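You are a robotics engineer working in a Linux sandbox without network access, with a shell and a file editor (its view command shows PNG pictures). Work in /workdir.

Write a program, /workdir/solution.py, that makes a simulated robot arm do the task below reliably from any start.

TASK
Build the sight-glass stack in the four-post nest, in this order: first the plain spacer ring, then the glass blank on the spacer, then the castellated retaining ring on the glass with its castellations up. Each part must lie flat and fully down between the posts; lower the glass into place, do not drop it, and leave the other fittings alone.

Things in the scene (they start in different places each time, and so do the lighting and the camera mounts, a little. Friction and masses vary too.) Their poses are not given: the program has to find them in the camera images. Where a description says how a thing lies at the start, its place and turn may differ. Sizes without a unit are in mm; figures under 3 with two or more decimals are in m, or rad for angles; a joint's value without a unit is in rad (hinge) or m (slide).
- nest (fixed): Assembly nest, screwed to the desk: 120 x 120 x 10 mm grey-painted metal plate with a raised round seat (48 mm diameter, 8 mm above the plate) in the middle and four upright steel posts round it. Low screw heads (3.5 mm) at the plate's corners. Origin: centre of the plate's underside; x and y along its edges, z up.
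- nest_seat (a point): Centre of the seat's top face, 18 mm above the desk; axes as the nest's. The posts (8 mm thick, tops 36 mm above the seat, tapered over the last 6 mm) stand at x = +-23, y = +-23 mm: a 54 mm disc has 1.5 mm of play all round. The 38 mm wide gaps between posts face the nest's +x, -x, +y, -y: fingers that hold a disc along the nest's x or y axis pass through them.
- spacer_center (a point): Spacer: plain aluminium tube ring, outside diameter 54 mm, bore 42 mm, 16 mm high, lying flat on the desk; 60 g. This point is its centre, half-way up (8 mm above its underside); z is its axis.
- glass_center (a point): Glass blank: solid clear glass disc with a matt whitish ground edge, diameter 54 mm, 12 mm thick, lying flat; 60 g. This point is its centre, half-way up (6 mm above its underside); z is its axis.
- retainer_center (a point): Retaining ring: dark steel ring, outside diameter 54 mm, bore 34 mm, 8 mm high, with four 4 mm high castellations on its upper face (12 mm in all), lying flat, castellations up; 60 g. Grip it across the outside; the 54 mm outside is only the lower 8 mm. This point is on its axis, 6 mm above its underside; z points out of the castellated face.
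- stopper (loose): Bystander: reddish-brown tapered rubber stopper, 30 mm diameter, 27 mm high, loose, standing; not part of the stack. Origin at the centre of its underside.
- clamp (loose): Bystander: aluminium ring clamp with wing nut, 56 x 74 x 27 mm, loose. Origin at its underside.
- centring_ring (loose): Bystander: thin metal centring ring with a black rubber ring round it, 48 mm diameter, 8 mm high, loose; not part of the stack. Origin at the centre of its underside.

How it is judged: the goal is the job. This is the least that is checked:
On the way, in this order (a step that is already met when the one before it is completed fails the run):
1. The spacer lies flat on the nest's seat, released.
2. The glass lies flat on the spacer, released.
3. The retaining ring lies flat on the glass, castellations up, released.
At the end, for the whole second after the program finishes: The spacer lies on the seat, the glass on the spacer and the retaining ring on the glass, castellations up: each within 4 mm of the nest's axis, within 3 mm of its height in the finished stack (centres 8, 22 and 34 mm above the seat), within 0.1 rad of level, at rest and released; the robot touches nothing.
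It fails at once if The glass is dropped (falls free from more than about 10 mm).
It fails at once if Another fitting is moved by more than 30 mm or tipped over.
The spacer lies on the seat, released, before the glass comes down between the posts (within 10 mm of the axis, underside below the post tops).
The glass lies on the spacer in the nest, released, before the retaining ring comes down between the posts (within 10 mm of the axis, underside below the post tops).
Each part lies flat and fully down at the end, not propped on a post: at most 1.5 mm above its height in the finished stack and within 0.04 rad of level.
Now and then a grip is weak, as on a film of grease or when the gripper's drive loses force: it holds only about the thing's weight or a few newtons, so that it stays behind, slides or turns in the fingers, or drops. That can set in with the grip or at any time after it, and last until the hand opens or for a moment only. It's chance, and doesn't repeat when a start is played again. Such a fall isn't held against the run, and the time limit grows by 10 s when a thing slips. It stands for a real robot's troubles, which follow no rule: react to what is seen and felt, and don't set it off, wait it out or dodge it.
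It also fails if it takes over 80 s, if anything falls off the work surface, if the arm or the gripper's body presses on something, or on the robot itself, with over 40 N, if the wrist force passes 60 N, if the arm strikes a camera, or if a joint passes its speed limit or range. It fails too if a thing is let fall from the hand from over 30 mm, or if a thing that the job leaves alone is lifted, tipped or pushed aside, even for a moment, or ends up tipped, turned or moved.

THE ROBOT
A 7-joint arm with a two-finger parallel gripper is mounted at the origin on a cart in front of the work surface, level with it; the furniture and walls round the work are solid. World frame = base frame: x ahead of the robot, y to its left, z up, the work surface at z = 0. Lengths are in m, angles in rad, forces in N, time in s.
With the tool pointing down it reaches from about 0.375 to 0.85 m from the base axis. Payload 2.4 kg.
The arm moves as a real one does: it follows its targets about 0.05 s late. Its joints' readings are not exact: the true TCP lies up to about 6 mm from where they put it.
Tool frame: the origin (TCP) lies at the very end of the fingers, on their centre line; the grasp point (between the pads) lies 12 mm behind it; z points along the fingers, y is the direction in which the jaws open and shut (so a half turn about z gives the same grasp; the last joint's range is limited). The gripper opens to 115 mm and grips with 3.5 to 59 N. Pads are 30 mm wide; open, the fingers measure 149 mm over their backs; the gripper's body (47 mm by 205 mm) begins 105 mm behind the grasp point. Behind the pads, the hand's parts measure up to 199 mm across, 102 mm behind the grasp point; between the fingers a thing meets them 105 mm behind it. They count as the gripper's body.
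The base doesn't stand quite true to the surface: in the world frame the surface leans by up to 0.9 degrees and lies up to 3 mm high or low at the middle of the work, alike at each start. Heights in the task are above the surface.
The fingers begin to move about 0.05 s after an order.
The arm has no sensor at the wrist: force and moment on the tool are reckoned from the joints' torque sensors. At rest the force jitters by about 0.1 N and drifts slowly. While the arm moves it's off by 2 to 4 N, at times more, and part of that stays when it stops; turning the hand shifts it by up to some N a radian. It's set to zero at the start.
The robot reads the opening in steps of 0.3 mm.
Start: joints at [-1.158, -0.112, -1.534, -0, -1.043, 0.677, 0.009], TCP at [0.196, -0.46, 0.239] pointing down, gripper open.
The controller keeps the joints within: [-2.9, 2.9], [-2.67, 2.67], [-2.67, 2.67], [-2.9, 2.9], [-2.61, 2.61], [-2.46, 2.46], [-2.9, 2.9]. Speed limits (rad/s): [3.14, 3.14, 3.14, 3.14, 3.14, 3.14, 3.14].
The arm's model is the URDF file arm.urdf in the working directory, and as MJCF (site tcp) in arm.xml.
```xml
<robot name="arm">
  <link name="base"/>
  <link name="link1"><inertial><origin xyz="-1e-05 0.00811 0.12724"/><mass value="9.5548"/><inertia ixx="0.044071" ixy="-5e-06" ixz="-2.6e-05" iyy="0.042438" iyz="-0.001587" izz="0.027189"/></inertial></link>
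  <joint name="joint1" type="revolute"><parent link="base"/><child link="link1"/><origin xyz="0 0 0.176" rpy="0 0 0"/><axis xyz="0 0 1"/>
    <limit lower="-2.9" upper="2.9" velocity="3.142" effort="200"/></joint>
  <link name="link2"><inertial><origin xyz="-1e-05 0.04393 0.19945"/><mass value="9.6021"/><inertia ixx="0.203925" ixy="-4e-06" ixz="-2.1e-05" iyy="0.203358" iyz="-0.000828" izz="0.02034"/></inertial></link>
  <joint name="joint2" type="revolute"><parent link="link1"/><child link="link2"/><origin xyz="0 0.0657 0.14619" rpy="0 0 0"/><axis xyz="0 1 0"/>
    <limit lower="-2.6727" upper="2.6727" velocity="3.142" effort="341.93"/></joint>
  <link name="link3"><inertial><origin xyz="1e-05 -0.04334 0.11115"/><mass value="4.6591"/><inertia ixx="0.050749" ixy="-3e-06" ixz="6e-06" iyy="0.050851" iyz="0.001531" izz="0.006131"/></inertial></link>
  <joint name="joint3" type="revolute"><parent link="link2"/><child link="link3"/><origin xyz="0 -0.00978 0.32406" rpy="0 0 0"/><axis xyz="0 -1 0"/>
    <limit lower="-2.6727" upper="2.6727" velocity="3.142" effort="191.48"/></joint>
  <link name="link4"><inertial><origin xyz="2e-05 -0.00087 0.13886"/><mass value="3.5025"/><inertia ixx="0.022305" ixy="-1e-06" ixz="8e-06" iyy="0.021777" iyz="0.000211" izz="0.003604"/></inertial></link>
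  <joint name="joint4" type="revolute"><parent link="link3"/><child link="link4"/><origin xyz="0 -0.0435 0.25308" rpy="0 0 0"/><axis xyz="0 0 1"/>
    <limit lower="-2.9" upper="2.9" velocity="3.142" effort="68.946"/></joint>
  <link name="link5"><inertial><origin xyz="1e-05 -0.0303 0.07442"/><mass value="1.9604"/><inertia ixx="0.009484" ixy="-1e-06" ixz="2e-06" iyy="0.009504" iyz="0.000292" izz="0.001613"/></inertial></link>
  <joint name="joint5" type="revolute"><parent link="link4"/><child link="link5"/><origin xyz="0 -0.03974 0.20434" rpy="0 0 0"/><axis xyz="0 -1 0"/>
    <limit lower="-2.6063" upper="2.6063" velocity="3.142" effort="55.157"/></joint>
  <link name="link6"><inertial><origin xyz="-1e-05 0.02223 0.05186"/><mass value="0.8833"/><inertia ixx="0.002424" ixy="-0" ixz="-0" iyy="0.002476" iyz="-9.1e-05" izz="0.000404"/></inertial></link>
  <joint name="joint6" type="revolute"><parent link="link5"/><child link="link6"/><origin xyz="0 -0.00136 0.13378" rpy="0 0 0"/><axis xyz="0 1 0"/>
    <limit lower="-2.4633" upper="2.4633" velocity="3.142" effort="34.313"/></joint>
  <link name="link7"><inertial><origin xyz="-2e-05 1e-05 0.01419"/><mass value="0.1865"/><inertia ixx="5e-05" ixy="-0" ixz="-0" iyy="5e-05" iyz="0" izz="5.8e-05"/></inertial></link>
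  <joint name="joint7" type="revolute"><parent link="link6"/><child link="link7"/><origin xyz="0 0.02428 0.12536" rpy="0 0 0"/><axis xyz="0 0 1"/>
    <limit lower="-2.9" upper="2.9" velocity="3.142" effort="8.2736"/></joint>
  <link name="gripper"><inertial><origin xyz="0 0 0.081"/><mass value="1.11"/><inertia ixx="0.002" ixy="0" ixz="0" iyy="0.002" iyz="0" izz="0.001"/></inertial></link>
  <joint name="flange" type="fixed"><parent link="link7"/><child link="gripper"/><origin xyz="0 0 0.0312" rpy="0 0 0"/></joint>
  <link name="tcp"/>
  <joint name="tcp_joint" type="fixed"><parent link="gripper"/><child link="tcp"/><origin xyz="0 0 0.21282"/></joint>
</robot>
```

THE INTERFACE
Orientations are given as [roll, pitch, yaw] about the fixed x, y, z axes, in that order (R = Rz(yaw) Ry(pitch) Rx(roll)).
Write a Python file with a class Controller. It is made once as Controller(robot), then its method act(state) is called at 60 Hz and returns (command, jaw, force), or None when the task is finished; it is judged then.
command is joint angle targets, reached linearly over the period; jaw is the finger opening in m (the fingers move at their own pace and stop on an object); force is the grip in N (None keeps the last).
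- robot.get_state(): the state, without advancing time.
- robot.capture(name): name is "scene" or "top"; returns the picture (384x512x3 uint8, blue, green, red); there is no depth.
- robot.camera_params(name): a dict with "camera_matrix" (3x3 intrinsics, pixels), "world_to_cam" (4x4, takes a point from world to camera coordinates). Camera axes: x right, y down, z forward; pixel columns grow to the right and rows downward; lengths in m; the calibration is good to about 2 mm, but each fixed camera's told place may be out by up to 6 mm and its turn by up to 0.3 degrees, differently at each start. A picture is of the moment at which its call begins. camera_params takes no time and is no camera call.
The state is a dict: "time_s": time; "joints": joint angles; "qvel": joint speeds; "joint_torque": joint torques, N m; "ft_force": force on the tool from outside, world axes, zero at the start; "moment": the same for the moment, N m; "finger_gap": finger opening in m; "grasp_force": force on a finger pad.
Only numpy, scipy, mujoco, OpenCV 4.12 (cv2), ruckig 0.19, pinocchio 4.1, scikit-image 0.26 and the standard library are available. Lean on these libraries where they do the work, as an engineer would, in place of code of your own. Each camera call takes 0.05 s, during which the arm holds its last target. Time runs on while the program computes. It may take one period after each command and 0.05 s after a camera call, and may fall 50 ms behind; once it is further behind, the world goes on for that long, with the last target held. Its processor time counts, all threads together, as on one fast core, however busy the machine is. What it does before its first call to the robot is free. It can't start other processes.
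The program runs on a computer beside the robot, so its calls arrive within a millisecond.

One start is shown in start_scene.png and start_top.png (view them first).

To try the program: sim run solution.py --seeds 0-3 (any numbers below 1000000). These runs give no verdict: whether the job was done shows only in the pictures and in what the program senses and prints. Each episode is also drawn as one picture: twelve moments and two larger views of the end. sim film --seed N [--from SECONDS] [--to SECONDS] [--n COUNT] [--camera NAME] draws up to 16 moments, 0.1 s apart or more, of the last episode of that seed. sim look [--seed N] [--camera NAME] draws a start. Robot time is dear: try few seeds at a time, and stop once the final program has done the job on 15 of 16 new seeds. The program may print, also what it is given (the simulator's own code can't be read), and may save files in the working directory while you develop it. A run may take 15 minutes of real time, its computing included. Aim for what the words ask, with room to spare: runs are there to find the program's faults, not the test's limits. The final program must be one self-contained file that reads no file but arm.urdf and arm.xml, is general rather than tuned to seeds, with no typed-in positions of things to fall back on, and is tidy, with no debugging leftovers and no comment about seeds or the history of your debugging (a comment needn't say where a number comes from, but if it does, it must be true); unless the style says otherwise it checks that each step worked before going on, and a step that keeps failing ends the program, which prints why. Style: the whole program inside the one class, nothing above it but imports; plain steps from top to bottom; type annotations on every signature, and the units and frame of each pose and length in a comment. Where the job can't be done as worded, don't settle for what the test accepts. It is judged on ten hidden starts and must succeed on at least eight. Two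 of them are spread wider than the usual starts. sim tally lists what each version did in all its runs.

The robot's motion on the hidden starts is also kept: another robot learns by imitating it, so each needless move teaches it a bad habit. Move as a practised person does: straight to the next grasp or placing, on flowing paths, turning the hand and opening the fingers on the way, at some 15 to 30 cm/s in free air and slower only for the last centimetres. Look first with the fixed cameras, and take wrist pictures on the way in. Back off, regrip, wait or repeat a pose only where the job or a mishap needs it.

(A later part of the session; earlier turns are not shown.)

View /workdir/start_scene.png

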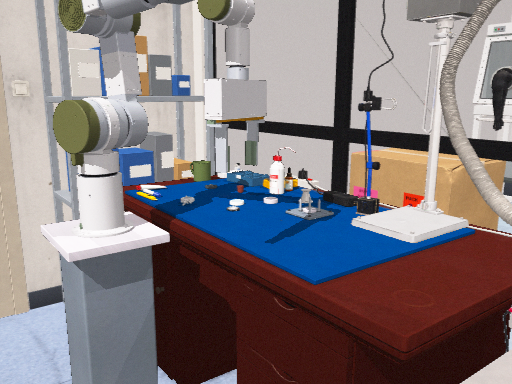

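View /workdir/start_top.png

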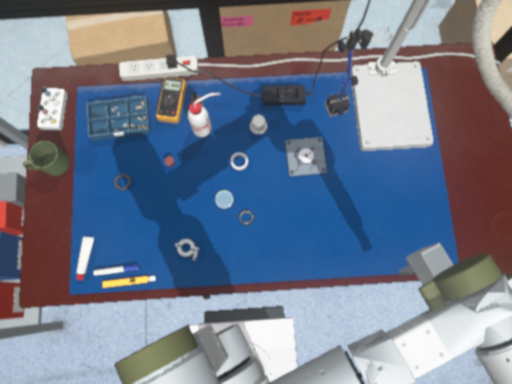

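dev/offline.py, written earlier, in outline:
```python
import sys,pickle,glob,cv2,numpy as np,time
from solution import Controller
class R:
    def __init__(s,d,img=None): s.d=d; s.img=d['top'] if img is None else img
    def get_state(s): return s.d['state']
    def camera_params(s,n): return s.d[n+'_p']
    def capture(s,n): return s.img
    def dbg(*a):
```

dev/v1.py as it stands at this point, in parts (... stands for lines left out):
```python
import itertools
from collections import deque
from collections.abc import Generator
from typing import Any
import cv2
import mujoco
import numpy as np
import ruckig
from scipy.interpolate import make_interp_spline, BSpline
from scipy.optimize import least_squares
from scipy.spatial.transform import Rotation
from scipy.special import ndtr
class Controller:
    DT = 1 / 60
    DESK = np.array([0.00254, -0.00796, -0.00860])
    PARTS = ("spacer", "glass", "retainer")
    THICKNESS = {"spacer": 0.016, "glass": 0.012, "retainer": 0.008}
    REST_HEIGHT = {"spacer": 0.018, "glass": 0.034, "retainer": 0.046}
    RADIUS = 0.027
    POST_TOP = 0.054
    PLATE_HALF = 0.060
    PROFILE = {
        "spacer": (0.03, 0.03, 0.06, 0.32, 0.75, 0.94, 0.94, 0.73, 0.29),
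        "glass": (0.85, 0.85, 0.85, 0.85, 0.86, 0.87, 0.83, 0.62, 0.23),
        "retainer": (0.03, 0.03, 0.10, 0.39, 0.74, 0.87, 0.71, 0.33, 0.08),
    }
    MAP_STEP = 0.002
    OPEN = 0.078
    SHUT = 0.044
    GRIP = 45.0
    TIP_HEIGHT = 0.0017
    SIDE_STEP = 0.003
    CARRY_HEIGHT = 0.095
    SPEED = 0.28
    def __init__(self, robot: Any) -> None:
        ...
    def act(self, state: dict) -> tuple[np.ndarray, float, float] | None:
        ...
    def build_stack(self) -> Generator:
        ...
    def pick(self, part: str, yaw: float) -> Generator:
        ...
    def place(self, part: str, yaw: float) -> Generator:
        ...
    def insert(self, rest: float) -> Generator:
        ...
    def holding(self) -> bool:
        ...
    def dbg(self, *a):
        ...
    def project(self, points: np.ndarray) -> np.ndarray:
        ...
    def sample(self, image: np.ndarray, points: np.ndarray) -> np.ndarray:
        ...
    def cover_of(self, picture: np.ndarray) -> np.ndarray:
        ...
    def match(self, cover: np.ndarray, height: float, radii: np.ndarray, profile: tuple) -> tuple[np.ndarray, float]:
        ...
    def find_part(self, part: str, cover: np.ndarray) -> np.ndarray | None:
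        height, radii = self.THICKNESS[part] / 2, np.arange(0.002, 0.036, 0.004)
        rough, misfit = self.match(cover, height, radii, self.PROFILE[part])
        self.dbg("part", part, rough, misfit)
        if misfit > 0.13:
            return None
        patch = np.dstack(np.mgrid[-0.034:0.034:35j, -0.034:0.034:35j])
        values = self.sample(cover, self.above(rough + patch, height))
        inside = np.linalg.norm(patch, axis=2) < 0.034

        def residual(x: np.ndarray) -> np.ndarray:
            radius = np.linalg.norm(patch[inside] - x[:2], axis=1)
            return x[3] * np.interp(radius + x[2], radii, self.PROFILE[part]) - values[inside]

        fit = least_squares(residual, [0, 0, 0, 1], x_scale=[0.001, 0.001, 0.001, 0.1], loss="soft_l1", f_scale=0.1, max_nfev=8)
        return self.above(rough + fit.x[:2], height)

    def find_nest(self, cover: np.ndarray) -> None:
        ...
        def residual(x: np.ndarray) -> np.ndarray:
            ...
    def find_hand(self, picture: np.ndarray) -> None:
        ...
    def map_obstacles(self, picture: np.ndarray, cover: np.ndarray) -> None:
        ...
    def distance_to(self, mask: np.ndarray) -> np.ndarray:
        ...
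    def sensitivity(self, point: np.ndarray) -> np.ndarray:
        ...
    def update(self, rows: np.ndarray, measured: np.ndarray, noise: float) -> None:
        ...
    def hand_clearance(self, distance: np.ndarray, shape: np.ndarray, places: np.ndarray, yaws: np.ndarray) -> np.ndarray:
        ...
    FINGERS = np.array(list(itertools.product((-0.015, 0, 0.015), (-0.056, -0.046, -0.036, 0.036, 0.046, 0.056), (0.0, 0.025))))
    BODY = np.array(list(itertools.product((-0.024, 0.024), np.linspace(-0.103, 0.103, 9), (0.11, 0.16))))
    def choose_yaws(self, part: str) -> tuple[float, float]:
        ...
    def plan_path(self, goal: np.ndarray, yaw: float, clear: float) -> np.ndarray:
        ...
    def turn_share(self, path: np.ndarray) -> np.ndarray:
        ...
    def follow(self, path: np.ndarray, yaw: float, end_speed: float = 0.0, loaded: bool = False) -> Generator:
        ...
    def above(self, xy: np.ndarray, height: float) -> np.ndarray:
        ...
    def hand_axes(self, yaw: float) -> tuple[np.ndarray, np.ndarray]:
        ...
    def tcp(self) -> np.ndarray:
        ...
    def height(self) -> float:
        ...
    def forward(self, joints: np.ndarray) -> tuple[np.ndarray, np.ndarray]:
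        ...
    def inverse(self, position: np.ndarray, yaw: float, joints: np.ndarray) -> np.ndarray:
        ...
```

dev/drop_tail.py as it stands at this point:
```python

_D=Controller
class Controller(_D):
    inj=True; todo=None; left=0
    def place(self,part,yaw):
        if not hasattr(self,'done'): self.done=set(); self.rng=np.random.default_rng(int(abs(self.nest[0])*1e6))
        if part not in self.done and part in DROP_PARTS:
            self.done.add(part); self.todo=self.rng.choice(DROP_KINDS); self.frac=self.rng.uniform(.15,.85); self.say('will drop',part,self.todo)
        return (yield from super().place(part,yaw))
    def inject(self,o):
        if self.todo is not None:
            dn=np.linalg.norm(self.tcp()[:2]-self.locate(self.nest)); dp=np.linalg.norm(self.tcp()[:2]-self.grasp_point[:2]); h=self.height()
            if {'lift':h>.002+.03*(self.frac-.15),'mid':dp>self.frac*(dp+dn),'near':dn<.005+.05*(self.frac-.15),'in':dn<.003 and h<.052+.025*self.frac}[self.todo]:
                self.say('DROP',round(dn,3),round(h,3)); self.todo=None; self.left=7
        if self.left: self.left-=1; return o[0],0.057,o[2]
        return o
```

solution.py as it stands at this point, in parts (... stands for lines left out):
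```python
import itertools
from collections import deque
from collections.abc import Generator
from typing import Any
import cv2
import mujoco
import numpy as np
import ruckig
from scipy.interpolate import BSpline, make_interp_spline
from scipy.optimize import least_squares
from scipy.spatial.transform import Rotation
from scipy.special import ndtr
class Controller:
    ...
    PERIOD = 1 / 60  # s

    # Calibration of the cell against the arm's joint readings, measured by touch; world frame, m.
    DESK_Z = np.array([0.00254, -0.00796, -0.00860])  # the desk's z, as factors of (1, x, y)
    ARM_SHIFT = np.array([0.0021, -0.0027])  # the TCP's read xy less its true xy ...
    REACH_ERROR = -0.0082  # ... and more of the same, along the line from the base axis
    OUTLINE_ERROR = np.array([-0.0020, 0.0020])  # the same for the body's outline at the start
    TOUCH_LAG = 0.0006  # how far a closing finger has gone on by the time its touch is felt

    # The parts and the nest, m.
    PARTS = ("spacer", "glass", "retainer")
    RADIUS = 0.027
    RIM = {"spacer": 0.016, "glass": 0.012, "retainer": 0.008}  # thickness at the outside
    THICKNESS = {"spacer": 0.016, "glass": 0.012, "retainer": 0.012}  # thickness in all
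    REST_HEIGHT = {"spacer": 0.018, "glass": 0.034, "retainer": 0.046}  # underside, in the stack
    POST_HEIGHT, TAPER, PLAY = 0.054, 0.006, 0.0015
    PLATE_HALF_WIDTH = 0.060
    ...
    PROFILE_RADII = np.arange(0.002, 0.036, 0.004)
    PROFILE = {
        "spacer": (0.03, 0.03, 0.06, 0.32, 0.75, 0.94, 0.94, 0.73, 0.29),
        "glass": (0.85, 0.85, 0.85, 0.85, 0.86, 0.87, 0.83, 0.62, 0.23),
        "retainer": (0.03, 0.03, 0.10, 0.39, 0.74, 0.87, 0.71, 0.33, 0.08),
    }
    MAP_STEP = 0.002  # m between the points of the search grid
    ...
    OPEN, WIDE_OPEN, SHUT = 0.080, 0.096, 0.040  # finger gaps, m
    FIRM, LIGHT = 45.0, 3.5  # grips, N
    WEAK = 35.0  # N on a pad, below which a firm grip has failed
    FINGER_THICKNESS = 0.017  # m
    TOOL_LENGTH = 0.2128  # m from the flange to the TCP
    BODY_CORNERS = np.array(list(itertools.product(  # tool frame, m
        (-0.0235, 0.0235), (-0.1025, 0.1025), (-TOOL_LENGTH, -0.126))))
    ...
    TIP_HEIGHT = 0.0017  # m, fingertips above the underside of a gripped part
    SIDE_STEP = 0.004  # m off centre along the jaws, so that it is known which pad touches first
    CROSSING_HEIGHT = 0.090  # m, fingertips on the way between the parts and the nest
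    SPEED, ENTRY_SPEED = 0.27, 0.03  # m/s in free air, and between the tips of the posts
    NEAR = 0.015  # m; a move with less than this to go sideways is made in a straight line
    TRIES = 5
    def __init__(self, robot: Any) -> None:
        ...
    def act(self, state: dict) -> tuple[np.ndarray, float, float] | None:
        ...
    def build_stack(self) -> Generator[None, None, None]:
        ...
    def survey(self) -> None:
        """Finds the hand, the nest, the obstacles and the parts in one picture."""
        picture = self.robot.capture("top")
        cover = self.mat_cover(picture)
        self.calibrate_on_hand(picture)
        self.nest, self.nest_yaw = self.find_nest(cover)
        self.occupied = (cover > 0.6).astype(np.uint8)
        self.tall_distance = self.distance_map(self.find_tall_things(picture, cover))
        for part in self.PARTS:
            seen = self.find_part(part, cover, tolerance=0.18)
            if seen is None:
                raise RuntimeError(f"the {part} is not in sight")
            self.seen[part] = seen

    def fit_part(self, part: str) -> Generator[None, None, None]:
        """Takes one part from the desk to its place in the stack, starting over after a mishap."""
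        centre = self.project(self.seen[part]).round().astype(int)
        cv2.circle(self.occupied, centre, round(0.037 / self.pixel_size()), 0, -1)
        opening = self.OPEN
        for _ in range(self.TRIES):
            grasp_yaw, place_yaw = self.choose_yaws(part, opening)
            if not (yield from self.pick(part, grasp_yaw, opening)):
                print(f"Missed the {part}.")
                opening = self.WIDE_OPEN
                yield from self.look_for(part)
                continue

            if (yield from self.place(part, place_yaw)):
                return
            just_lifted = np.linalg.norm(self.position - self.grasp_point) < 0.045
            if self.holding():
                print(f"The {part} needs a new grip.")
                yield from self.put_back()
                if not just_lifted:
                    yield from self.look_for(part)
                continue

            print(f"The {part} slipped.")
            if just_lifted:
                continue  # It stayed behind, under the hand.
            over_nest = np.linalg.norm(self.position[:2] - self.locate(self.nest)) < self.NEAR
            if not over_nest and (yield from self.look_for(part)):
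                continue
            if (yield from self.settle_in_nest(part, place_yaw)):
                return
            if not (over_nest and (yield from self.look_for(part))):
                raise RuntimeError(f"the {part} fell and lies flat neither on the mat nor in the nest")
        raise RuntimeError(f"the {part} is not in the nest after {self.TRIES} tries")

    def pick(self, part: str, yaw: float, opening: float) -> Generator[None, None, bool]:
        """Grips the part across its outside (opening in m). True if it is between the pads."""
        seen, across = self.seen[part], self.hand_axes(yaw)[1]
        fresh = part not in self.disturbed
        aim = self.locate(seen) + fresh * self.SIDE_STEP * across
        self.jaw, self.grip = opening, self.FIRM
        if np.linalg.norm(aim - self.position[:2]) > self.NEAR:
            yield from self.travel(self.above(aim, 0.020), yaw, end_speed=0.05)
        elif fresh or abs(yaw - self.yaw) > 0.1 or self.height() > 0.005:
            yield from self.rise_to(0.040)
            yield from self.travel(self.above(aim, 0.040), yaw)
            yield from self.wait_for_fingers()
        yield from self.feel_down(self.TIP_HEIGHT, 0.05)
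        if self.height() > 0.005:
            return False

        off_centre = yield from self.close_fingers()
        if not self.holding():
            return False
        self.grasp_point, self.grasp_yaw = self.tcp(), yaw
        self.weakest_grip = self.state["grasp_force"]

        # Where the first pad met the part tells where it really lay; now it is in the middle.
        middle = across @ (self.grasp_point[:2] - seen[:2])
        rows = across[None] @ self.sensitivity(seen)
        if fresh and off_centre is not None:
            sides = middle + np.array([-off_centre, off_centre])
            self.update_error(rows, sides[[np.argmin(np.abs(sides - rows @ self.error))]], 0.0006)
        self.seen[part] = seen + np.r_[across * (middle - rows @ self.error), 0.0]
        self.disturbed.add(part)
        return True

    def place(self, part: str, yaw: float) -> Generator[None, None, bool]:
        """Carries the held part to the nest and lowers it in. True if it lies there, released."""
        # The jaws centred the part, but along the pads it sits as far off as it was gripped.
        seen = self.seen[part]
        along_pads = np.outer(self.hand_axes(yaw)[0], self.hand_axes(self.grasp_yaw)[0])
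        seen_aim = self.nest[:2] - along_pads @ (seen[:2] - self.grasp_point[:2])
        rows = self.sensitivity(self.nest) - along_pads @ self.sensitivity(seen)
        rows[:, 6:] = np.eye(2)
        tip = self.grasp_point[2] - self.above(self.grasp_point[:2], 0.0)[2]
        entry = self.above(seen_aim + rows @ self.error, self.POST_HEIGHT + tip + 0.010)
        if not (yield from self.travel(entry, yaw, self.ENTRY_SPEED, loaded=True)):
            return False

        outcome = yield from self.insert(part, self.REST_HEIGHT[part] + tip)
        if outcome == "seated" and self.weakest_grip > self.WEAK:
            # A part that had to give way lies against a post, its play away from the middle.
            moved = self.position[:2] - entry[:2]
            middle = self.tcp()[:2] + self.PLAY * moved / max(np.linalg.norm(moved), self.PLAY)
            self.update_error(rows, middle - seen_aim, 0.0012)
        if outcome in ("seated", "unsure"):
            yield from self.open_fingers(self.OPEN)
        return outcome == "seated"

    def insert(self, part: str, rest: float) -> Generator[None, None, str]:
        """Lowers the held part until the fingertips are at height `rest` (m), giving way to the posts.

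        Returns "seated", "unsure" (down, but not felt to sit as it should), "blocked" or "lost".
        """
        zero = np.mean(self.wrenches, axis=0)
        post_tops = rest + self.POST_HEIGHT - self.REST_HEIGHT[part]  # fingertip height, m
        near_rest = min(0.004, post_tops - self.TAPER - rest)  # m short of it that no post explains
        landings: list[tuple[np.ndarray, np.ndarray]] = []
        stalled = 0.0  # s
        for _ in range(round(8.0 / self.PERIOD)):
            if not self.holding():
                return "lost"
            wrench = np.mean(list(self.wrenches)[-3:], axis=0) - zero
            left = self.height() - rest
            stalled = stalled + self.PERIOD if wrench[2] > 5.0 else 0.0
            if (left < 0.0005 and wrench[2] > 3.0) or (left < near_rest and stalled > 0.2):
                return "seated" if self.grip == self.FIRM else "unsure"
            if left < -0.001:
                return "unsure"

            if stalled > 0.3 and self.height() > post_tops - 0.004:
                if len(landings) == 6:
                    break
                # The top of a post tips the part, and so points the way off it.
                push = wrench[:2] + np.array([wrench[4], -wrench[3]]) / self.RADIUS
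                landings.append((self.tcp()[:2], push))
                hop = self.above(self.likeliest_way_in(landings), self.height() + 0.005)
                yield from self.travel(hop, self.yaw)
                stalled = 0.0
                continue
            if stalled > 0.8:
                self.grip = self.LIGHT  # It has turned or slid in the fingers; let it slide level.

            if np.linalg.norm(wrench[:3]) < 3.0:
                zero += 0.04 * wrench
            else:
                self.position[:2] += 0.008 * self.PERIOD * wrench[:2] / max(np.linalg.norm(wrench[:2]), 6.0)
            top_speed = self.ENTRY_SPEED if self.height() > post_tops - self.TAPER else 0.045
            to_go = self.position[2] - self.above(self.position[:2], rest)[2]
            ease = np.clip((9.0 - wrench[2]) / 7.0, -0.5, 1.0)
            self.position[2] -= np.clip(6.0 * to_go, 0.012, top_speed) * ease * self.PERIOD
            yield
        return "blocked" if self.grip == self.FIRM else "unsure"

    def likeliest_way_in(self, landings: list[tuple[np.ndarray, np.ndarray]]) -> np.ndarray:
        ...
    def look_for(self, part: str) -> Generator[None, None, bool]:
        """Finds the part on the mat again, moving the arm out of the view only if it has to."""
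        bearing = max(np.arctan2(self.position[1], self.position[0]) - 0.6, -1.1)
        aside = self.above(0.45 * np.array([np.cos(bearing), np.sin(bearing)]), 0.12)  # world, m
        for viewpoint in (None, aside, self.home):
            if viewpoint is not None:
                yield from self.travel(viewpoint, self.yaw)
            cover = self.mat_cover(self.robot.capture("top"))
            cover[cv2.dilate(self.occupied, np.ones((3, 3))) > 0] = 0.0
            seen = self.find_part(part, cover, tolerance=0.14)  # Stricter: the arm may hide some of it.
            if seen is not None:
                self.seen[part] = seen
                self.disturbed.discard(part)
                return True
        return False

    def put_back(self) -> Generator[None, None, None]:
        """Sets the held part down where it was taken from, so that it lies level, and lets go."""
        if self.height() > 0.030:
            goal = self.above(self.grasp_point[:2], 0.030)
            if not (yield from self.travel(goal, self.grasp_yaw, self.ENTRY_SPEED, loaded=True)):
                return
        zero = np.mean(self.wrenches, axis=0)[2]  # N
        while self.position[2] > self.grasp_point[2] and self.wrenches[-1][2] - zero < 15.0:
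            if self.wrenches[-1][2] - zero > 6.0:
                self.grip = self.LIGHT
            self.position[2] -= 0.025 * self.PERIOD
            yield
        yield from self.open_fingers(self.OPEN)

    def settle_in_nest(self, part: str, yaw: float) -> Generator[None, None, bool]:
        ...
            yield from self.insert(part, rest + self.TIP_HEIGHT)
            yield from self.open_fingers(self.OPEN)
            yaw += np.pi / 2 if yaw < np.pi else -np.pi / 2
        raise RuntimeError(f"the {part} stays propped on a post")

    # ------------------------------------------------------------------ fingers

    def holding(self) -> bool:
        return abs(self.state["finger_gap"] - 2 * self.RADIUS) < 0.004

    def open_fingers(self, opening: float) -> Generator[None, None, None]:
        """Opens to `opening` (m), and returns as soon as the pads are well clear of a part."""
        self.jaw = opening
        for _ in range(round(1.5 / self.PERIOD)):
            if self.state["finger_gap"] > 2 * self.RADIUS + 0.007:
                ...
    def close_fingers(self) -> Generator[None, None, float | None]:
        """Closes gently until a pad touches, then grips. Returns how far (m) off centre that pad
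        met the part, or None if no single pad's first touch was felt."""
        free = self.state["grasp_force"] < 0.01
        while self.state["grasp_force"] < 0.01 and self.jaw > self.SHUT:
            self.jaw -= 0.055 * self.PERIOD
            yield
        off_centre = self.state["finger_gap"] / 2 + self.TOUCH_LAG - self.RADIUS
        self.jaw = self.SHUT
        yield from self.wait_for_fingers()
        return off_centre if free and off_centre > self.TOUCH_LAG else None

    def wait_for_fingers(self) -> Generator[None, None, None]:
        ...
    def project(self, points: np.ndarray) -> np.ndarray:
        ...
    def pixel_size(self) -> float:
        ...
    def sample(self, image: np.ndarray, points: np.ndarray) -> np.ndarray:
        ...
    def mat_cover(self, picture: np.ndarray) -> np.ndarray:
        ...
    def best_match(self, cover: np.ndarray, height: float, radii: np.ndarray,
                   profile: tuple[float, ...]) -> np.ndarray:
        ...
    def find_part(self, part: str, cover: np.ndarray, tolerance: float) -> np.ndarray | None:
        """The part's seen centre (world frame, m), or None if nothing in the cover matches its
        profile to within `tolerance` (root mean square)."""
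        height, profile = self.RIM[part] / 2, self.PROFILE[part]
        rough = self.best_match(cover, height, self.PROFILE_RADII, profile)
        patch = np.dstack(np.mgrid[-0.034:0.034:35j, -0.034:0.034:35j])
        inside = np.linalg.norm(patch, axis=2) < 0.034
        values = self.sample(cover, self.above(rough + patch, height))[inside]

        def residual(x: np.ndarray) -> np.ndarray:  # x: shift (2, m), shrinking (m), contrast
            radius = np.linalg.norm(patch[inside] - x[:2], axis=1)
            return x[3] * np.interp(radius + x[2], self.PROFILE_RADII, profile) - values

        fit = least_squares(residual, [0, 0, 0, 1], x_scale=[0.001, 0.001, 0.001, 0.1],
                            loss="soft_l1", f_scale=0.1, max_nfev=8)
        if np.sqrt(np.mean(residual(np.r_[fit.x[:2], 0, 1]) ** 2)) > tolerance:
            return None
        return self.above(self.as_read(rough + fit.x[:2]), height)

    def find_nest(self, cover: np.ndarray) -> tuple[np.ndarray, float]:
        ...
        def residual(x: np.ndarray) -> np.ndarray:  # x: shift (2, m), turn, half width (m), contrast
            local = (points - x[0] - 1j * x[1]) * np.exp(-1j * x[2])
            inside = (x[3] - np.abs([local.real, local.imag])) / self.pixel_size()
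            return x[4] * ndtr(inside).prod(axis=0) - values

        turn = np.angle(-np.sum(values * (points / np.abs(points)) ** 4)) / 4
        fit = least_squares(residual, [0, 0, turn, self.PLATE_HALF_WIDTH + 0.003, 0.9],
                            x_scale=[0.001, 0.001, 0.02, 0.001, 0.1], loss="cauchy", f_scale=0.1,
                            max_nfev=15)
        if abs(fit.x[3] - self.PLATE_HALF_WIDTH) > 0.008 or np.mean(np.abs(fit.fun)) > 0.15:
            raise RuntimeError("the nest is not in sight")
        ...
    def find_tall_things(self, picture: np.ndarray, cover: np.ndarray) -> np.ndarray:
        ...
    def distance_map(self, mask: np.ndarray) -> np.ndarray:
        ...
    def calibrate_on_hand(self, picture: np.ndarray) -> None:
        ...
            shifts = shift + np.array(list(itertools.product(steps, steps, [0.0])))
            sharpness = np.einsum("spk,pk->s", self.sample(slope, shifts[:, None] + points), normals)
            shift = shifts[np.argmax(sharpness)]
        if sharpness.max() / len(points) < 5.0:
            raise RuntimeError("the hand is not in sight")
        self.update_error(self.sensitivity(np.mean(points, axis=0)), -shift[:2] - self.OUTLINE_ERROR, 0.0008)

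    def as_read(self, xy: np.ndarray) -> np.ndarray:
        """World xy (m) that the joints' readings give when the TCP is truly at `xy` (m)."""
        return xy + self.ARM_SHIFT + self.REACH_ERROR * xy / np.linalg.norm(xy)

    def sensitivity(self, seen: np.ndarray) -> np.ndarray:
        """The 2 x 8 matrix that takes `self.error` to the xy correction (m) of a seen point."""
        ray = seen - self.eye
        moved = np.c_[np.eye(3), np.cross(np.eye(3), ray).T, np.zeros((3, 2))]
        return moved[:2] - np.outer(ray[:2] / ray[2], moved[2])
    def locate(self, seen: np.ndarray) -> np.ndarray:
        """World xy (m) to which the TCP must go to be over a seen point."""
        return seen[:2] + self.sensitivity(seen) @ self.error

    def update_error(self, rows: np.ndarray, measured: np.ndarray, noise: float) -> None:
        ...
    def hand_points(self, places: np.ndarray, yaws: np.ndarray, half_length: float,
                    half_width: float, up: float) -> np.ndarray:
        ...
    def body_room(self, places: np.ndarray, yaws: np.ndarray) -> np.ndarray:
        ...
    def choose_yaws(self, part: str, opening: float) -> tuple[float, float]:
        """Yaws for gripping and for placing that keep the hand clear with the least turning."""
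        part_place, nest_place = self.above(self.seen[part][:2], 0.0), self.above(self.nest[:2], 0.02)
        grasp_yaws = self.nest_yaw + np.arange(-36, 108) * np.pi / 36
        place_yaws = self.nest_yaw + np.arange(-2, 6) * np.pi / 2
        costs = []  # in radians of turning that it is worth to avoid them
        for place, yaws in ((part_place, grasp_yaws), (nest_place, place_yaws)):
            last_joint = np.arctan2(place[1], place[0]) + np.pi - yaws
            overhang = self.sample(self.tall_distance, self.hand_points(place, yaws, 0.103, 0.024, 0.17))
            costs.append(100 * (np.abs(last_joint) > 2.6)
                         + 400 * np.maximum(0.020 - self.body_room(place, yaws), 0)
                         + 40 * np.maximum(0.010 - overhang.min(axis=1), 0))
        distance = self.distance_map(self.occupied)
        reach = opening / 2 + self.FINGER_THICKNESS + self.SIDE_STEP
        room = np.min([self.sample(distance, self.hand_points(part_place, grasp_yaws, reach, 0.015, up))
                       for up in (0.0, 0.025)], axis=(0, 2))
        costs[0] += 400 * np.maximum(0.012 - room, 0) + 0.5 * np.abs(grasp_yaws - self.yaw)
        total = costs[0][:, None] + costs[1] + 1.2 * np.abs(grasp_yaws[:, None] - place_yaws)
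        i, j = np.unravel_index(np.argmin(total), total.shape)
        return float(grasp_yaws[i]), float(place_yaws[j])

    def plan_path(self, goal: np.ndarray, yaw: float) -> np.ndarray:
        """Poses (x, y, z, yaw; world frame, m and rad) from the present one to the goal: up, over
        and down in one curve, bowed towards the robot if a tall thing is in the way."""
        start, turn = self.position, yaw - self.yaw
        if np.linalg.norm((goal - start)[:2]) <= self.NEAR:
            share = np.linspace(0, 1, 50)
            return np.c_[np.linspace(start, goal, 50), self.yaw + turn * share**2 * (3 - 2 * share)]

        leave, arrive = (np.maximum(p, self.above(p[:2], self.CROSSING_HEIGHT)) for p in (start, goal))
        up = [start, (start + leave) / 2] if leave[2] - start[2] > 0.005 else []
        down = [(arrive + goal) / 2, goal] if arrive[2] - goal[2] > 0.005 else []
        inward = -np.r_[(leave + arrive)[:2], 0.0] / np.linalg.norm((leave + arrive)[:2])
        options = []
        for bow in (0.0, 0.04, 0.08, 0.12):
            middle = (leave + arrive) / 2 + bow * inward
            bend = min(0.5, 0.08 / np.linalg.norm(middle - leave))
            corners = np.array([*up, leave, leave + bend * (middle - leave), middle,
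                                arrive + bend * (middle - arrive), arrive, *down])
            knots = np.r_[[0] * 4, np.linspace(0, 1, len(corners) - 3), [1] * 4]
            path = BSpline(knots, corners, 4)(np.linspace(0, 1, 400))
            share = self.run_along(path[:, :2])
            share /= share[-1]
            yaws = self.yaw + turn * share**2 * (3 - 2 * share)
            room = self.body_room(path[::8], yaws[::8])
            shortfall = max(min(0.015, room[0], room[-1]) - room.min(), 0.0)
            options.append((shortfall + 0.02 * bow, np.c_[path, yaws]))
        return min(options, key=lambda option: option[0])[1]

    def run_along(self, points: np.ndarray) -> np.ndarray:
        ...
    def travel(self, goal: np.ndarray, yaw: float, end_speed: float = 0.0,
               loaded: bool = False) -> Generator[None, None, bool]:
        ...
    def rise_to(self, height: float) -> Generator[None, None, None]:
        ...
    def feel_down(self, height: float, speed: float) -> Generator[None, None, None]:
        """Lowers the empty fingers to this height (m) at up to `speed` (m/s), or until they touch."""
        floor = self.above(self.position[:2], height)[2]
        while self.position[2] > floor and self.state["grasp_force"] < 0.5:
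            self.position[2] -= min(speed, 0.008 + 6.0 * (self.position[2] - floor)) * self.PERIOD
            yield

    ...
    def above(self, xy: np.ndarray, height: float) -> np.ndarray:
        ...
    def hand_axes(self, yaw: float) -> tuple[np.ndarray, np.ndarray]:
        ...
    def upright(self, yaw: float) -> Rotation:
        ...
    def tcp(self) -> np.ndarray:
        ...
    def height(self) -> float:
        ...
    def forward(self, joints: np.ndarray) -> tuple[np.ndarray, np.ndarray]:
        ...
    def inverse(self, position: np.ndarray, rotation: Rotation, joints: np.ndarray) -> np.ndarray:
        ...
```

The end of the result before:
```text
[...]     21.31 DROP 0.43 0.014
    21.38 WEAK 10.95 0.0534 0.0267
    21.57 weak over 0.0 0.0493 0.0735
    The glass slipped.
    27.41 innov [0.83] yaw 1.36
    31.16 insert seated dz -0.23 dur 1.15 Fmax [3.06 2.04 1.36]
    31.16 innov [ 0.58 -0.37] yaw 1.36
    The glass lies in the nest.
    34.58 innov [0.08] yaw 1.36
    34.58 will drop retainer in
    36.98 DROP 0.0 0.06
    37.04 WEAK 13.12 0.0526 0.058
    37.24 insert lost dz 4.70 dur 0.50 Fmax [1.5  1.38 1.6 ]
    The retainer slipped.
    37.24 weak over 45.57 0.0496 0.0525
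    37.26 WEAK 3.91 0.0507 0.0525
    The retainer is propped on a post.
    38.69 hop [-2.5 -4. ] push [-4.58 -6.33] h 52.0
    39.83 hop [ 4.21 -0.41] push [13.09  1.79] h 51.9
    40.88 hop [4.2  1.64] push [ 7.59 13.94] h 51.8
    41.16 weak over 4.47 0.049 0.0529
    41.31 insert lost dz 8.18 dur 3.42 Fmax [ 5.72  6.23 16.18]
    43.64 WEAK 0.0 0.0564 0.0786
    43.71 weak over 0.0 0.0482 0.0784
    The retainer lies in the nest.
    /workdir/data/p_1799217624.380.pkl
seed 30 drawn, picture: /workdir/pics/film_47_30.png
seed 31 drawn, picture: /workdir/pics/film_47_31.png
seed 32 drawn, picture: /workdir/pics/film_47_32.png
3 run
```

```bash
cd /workdir; python - <<'E'
import pickle,numpy as np,glob,cv2
np.set_printoptions(precision=3,suppress=True,linewidth=200)
for f in sorted(glob.glob('data/p_*'))[:8]:
    L=pickle.load(open(f,'rb'))['log']; g=lambda k:np.array([l[k] for l in L]); t=g('time_s'); gf=g('grasp_force'); gap=g('finger_gap')
    for i in np.flatnonzero((gap[1:]<.0535)&(gap[:-1]>=.0535)&(g('h')[1:]<.004)): print(f[-11:-4],' '.join(f'{a*1e3:.0f}:{b:.3f}' for a,b in zip(gap[i-13:i+1],gf[i-13:i+1]) if b>0))
d=pickle.load(open('data/p_1799217576.397.pkl','rb'))
im=[cv2.resize(p[1][80:300,60:400],None,fx=2,fy=2,interpolation=cv2.INTER_CUBIC) for p in d['pics'][:4]]
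cv2.imwrite('m.png',np.vstack([np.hstack(im[:2]),np.hstack(im[2:])]))
E
```

View /workdir/m.png

View /workdir/pics/film_47_31.png

```text
423.500 64:0.002 62:0.040 61:0.033 60:0.010 59:0.003 58:0.036 57:0.051 55:0.054
423.500 60:0.089 59:0.025 58:0.000 56:0.023 55:0.054
423.500 59:0.039 58:0.025 57:0.007 56:0.001 55:0.041 54:0.074
423.946 68:0.371 67:0.024 66:0.019 65:0.034 64:0.075 63:0.081 61:0.076 60:0.074 58:0.074 56:0.072 54:0.068
423.946 60:0.196 58:0.003 57:0.016 56:0.088 55:0.101
423.946 59:0.058 58:0.129 57:0.061 56:0.076 55:0.140 54:0.142
427.193 62:0.006 60:0.019 59:0.037 58:0.031 57:0.025 56:0.074 55:0.076
427.193 59:0.001 57:0.007 56:0.013 55:0.008 55:0.002 54:9.187
427.193 61:0.001 60:0.001 59:0.059 58:0.062 57:0.041 56:0.038 55:0.063 54:0.091
435.556 60:0.279 59:0.003 58:0.001 57:0.008 56:0.068 55:0.100
435.556 54:9.158
435.556 55:0.000 55:0.001 54:0.000
451.144 58:0.270 57:0.100 56:0.060 55:0.043 54:0.139
451.144 58:0.163 57:0.051 56:0.009 55:0.002 54:0.051
451.144 58:0.041 57:0.090 56:0.040 55:0.019 54:0.057
457.345 64:0.000 63:0.040 62:0.026 61:0.010 60:0.005 59:0.049 58:0.079 56:0.091 54:0.090
457.345 61:0.203 59:0.000 58:0.002 57:0.075 56:0.084 54:0.059
457.345 61:0.000 60:0.000 59:0.069 58:0.048 57:0.026 56:0.027 55:0.062 54:0.085
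460.134 54:0.029
460.134 55:0.016 54:9.107
460.134 55:0.077 54:1.038
467.395 57:0.156 56:0.007 55:0.001 55:0.000
467.395 58:0.271 57:0.018 56:0.000 55:0.001 54:0.089
467.395 57:0.017 56:0.037 55:0.165 55:0.067
```

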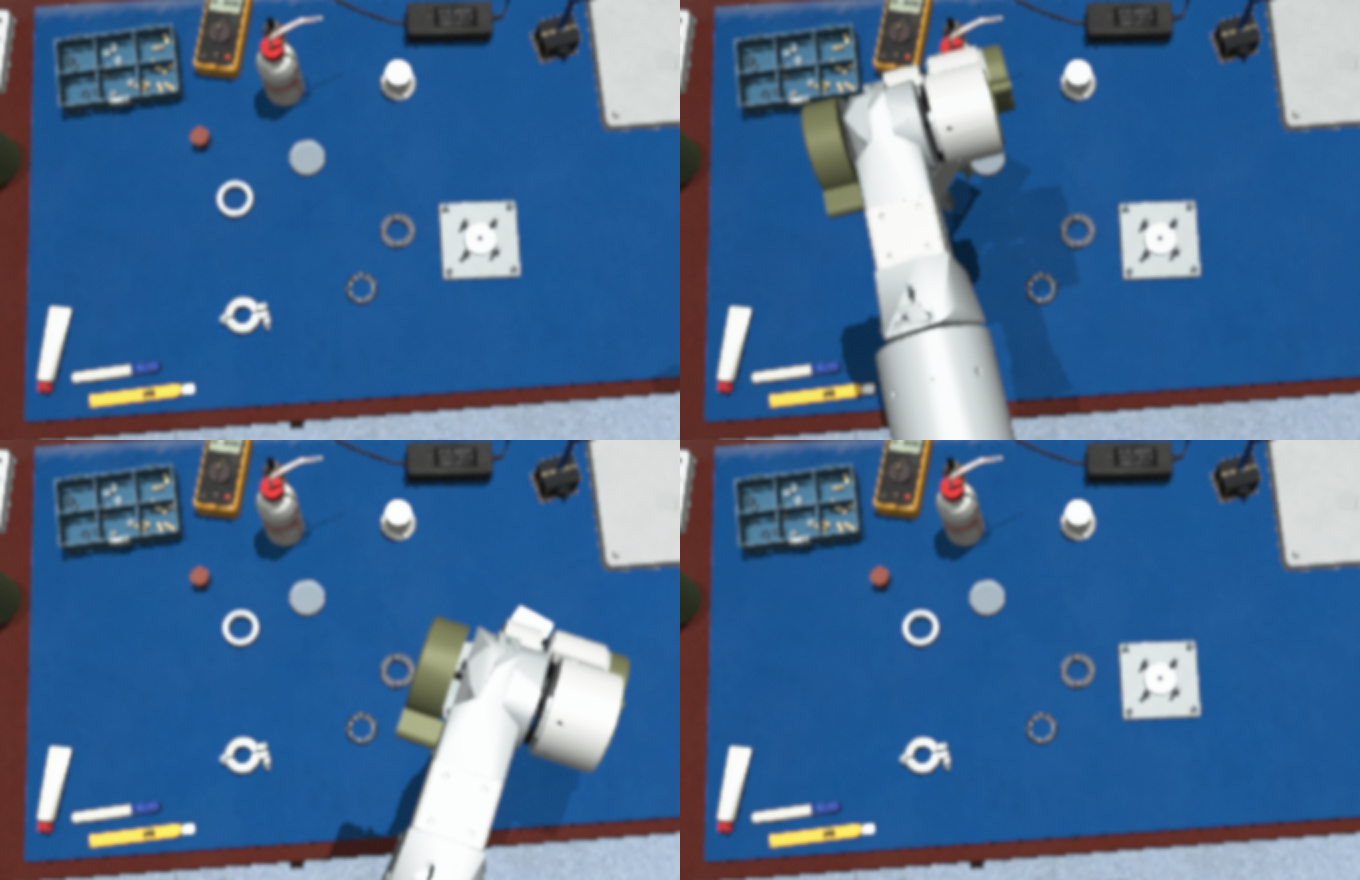

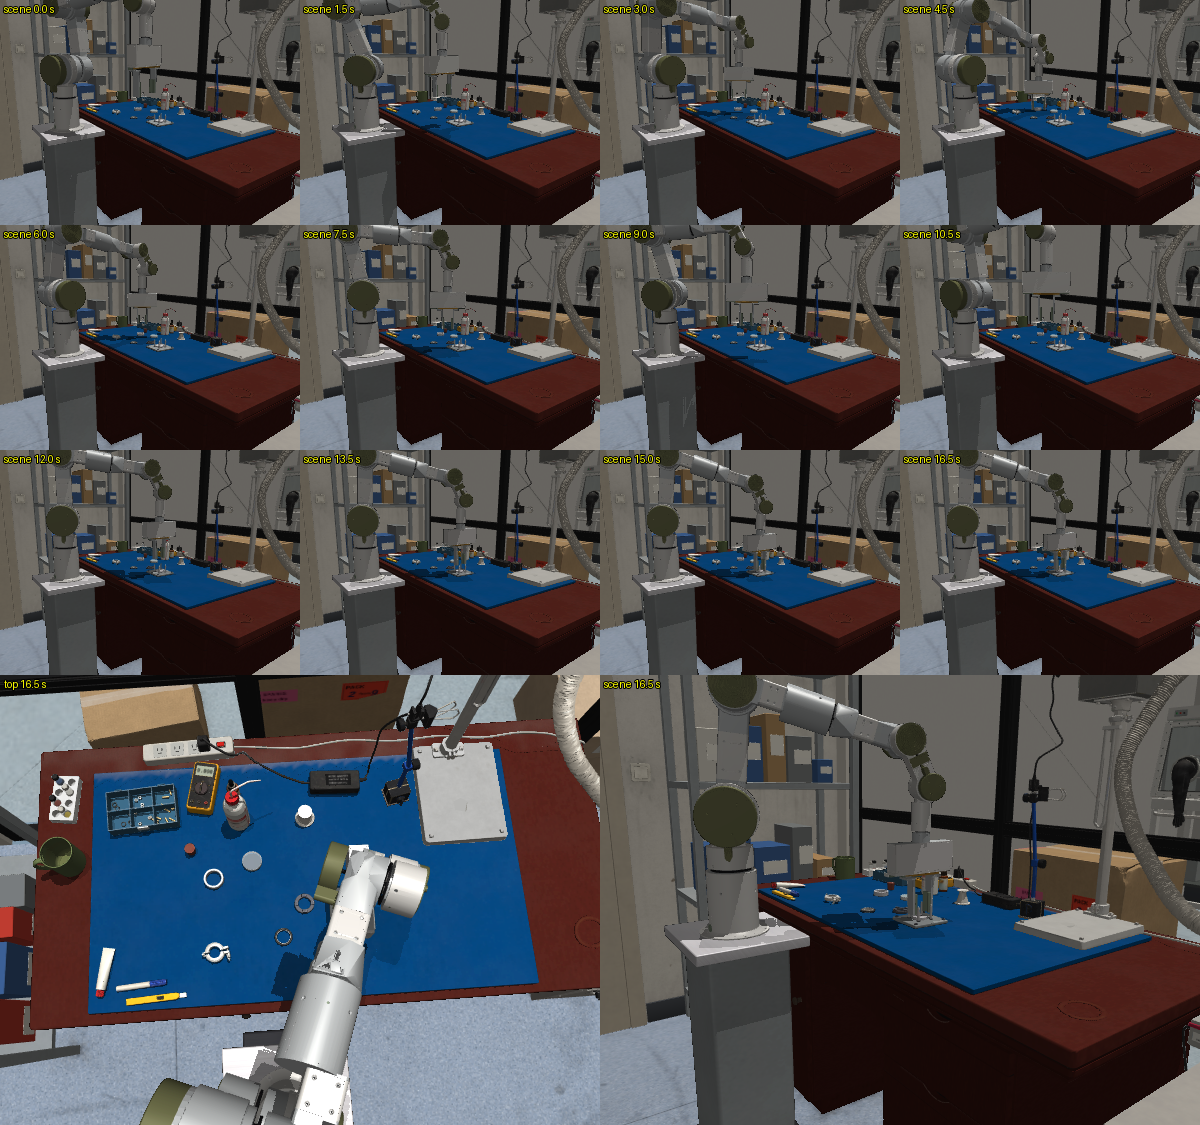

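```bash
cd /workdir; cat > dev/t.py <<'E'
import sys; sys.path.insert(0,'dev')
from offline import *
import solution
d=pickle.load(open('data/p_1799217576.397.pkl','rb'))
fits=[]; ls=solution.least_squares
def spy(f,*a,**k):
    r=ls(f,*a,**k); print(r.x,np.sqrt(np.mean(r.fun**2)),np.sqrt(np.mean(f(np.r_[r.x[:2],0,1])**2)) if len(r.x)==4 else ''); return r
solution.least_squares=spy
c=Controller(R(d)); c.survey(); print(c.seen)
cv2.circle(c.occupied,c.project(c.seen['spacer']).round().astype(int),12,0,-1)
for p in d['pics'][1:4]:
    cov=c.mat_cover(p[1]); cov[cv2.dilate(c.occupied,np.ones((3,3)))>0]=0; print(c.find_part('spacer',cov,1))
cv2.imwrite('m.png',cv2.resize(np.hstack([cov,c.occupied])*255,None,fx=1.5,fy=1.5).astype(np.uint8))
E
python dev/t.py
```

View /workdir/m.png

```text
[ 0.0005  0.0004 -0.0332  0.0636  0.9689] 0.034599726816156126 
[-0.0009 -0.0009  0.      1.0422] 0.04250635982712495 0.052187858316826596
[-0.0007 -0.0004  0.0002  1.0503] 0.04026384996483356 0.053588492028254546
[ 0.0006 -0.0003 -0.      1.073 ] 0.03986554035105215 0.05709745131191925
{'spacer': array([0.5853, 0.1701, 0.0044]), 'glass': array([0.6452, 0.0541, 0.0029]), 'retainer': array([ 0.5146, -0.0798,  0.0031])}
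[ 0.     -0.     -0.0017  1.1685] 0.32141180232574196 0.36279175481559406
[0.6063 0.1888 0.0041]
[0.0002 0.0013 0.     1.0266] 0.2049898560294607 0.2012837964534741
[0.6023 0.1604 0.0044]
[0.0002 0.0013 0.     1.0257] 0.20489995571875658 0.20131138382138883
[0.6023 0.1604 0.0044]
```

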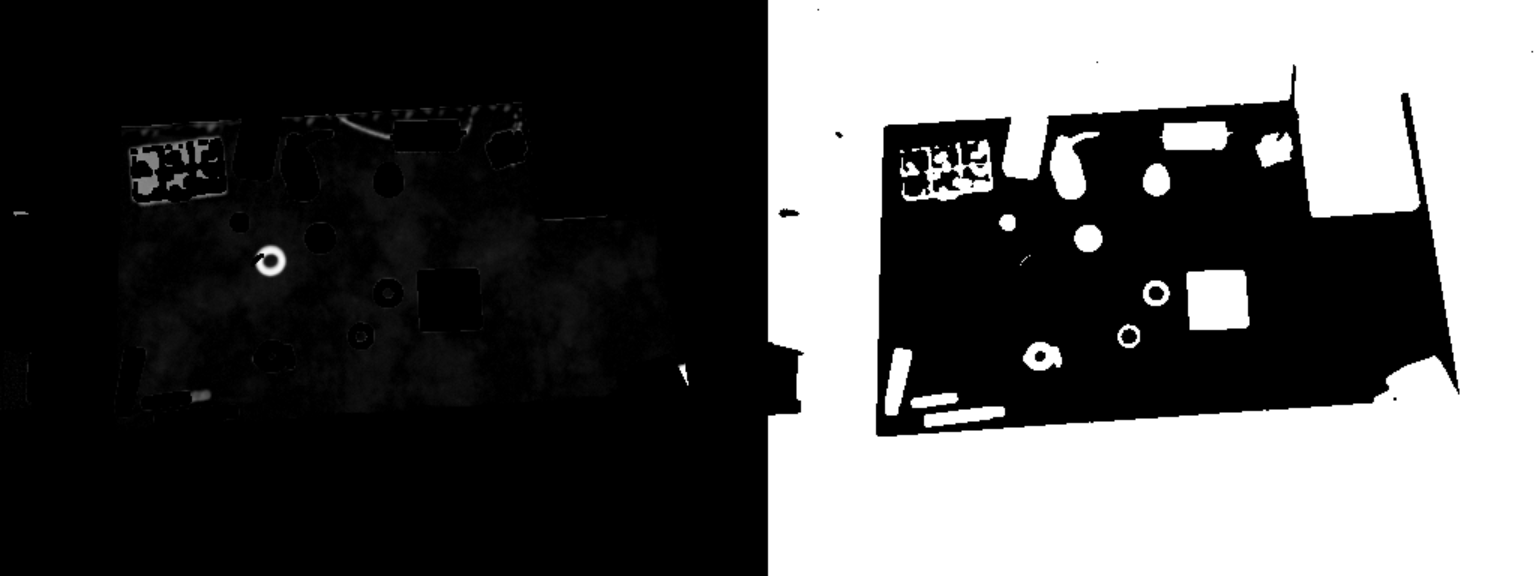

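```bash
cd /workdir; python - <<'E'
s=open('solution.py').read()
def rep(a,b,n=1):
    global s
    assert s.count(a)>=1,a
    s=s.replace(a,b)
rep("self.above(self.as_read(rough + fit.x[:2]), height)","self.above(rough + fit.x[:2], height)")
rep('''    def as_read(self, xy: np.ndarray) -> np.ndarray:
        """World xy (m) that the joints' readings give when the TCP is truly at `xy` (m)."""
        return xy + self.ARM_SHIFT + self.REACH_ERROR * xy / np.linalg.norm(xy)
''','''    def as_read(self, point: np.ndarray) -> np.ndarray:
        """World xy (m) that the joints' readings give when the TCP is truly at this point (m)."""
        return point[:2] + self.ARM_SHIFT + self.REACH_ERROR * point[:2] / np.linalg.norm(point[:2])
''')
rep("return seen[:2] + self.sensitivity(seen) @ self.error","return self.as_read(seen) + self.sensitivity(seen) @ self.error")
rep("middle = across @ (self.grasp_point[:2] - seen[:2])","middle = across @ (self.grasp_point[:2] - self.as_read(seen))")
rep("seen_aim = self.nest[:2] - along_pads @ (seen[:2] - self.grasp_point[:2])","seen_aim = self.as_read(self.nest) - along_pads @ (self.as_read(seen) - self.grasp_point[:2])")
rep('''        options = []
''','''        to_seen = np.r_[goal[:2] - self.locate(goal), 0.0]
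        options = []
''')
rep("self.body_room(path[::8], yaws[::8])","self.body_room(path[::8] + to_seen, yaws[::8])")
rep("        self.occupied = (cover > 0.6).astype(np.uint8)\n","        self.others = cover.copy()  # the cover, less the parts that have had their turn\n")
rep("cv2.circle(self.occupied, centre, round(0.037 / self.pixel_size()), 0, -1)","cv2.circle(self.others, centre, round(0.039 / self.pixel_size()), 0, -1)")
rep("self.distance_map(self.occupied)","self.distance_map((self.others > 0.6).astype(np.uint8))")
a=s.index("        for viewpoint in (None"); b=s.index("            if seen is not None:")
s=s[:a]+'''        # While the arm may hide some of the part, only a close match will do.
        for viewpoint, tolerance in ((None, 0.13), (aside, 0.14), (self.home, 0.22)):
            if viewpoint is not None:
                yield from self.travel(viewpoint, self.yaw)
            cover = np.maximum(self.mat_cover(self.robot.capture("top")) - self.others, 0)
            seen = self.find_part(part, cover, tolerance)
'''+s[b:]
rep('''    def holding(self) -> bool:
        return abs(self.state["finger_gap"] - 2 * self.RADIUS) < 0.004
''','''    def touching(self) -> bool:
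        return self.state["grasp_force"] > 0.0

    def holding(self) -> bool:
        """Whether the pads press on a part across its full width."""
        return self.touching() and abs(self.state["finger_gap"] - 2 * self.RADIUS) < 0.0035
''')
rep('''free = self.state["grasp_force"] < 0.01
        while self.state["grasp_force"] < 0.01 and''','''free = not self.touching()
        while not self.touching() and''')
rep('''while self.position[2] > floor and self.state["grasp_force"] < 0.5:''','''while self.position[2] > floor and not self.touching():''')
rep("TOUCH_LAG = 0.0006","TOUCH_LAG = 0.0004")
rep('''        if outcome in ("seated", "unsure"):
''','''        if outcome != "blocked":
''')
rep('''Returns "seated", "unsure" (down, but not felt to sit as it should), "blocked" or "lost".''','''Returns "seated", "blocked" (still held), or "unsure" if it slid in or out of the fingers.''')
rep('''return "lost"''','''return "unsure"''')
rep('''            if self.holding():
                print(f"The {part} needs''','''            if self.touching() and self.jaw == self.SHUT:
                print(f"The {part} needs''')
rep('''            if not (yield from self.travel(goal, self.grasp_yaw, self.ENTRY_SPEED, loaded=True)):
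                return
''','''            yield from self.travel(goal, self.grasp_yaw, self.ENTRY_SPEED)
''')
open('solution.py','w').write(s)
E
sed -i 's/^        if self.left: self.left-=1; return o\[0\],0.057,o\[2\]/        if self.left: self.left-=1; return o[0],0.0565,o[2]/' dev/drop_tail.py
(echo "DROP_PARTS=('spacer','glass','retainer'); DROP_KINDS=['lift','mid','mid','in']"; cat solution.py dev/tail.py dev/drop_tail.py) > dev/drop.py; sim run dev/drop.py --seeds 31-34 | tee -a dev/runs.txt | grep -v -i -E "weak|drawn"
```

```text
seed 31: ran (42.45 s, 0.08 s of it while the program computed)
  peaks (forces smoothed over 0.04 s; joint_speed as a share of its limit): {'wrist_N': 7.84, 'joint_speed': 0.63}
  printed:
    0.00 innov [-5.57  0.71] yaw 1.97
    4.80 innov [-2.88] yaw 1.54
    4.80 will drop spacer mid
    6.13 DROP 0.203 0.096
    The spacer slipped.
    11.83 innov [-0.09] yaw 1.54
    15.15 insert seated dz -0.20 dur 1.57 Fmax [1.9  2.77 6.51]
    15.15 innov [ 0.61 -0.55] yaw 1.54
    The spacer lies in the nest.
    18.67 innov [-0.97] yaw 3.11
    18.67 will drop glass lift
    19.05 DROP 0.302 0.011
    The glass slipped.
    25.05 innov [-0.05] yaw 3.11
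    28.37 insert seated dz -0.05 dur 1.17 Fmax [3.52 2.24 2.06]
    28.37 innov [ 0.27 -0.38] yaw 3.11
    The glass lies in the nest.
    31.77 innov [-6.02] yaw 1.54
    31.77 will drop retainer lift
    32.20 DROP 0.128 0.021
    The retainer slipped.
    37.67 innov [0.72] yaw 1.54
    40.03 insert seated dz -0.24 dur 0.88 Fmax [1.95 1.65 3.54]
    40.03 innov [ 0.56 -0.47] yaw 1.54
    The retainer lies in the nest.
    /workdir/data/p_1799217750.106.pkl
seed 32: ran (32.04 s, 0.09 s of it while the program computed)
  peaks (forces smoothed over 0.04 s; joint_speed as a share of its limit): {'wrist_N': 15.68, 'joint_speed': 0.3}
  printed:
    0.00 innov [-0.29 -6.71] yaw 1.97
    4.44 innov [-2.] yaw 1.36
    4.44 will drop spacer in
    6.36 DROP 0.001 0.072
    6.44 insert unsure dz 48.24 dur 0.02 Fmax [0. 0. 0.]
    The spacer slipped.
    The spacer lies in the nest.
    12.21 innov [0.24] yaw 1.36
    12.21 will drop glass lift
    12.64 DROP 0.431 0.02
    The glass slipped.
    18.56 innov [0.08] yaw 1.36
    22.34 insert seated dz -0.24 dur 1.20 Fmax [2.38 1.98 1.35]
    22.34 innov [ 0.55 -0.32] yaw 1.36
    The glass lies in the nest.
    25.77 innov [0.49] yaw 1.36
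    25.77 will drop retainer in
    27.98 DROP 0.001 0.067
    28.07 insert unsure dz 16.19 dur 0.13 Fmax [1.09 0.23 0.76]
    The retainer slipped.
    The retainer lies in the nest.
    /workdir/data/p_1799217741.332.pkl
seed 33: ran (43.91 s, 0.09 s of it while the program computed)
  peaks (forces smoothed over 0.04 s; joint_speed as a share of its limit): {'wrist_N': 5.71, 'joint_speed': 0.32}
  printed:
    0.00 innov [0.71 2.57] yaw 1.97
    5.29 innov [-1.49] yaw 1.27
    5.29 will drop spacer mid
    7.16 DROP 0.161 0.097
    The spacer slipped.
    12.94 innov [-0.64] yaw 1.27
    15.91 insert seated dz -0.18 dur 1.55 Fmax [2.   1.77 1.94]
    15.91 innov [ 0.5  -0.16] yaw 1.27
    The spacer lies in the nest.
    18.89 innov [0.2] yaw 1.27
    18.89 will drop glass lift
    The glass needs a new grip.
    20.62 DROP 0.182 0.019
    The glass slipped.
    26.06 innov [0.27] yaw 1.27
    28.91 insert seated dz -0.23 dur 1.18 Fmax [2.13 1.89 2.32]
    28.91 innov [ 0.53 -0.25] yaw 1.27
    The glass lies in the nest.
    32.06 innov [0.36] yaw 1.01
    32.06 will drop retainer mid
    33.27 DROP 0.089 0.095
    The retainer slipped.
    39.21 innov [-0.68] yaw 1.27
    41.49 insert seated dz -0.20 dur 0.85 Fmax [1.79 1.91 1.35]
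    41.49 innov [ 0.27 -0.17] yaw 1.27
    The retainer lies in the nest.
    /workdir/data/p_1799217758.518.pkl
seed 34: ran (32.97 s, 0.1 s of it while the program computed)
  peaks (forces smoothed over 0.04 s; joint_speed as a share of its limit): {'wrist_N': 9.51, 'joint_speed': 0.2}
  printed:
    0.00 innov [4.29 6.86] yaw 1.97
    5.00 innov [-1.02] yaw 2.01
    5.00 will drop spacer in
    7.78 DROP 0.0 0.06
    7.88 insert unsure dz 36.60 dur 0.35 Fmax [0.63 0.96 1.98]
    The spacer slipped.
    The spacer lies in the nest.
    13.07 innov [-0.12] yaw 1.75
    13.07 will drop glass in
    15.75 DROP 0.0 0.057
    15.83 insert unsure dz 18.82 dur 0.42 Fmax [1.33 1.45 2.14]
    The glass slipped.
    The glass lies in the nest.
    20.98 innov [0.27] yaw 1.75
    20.98 will drop retainer lift
    21.40 DROP 0.481 0.018
    The retainer slipped.
    26.95 innov [0.22] yaw 1.75
    30.55 insert seated dz -0.17 dur 0.83 Fmax [1.4  1.7  1.14]
    30.55 innov [0.36 0.03] yaw 1.75
    The retainer lies in the nest.
    /workdir/data/p_1799217742.463.pkl
4 run
```

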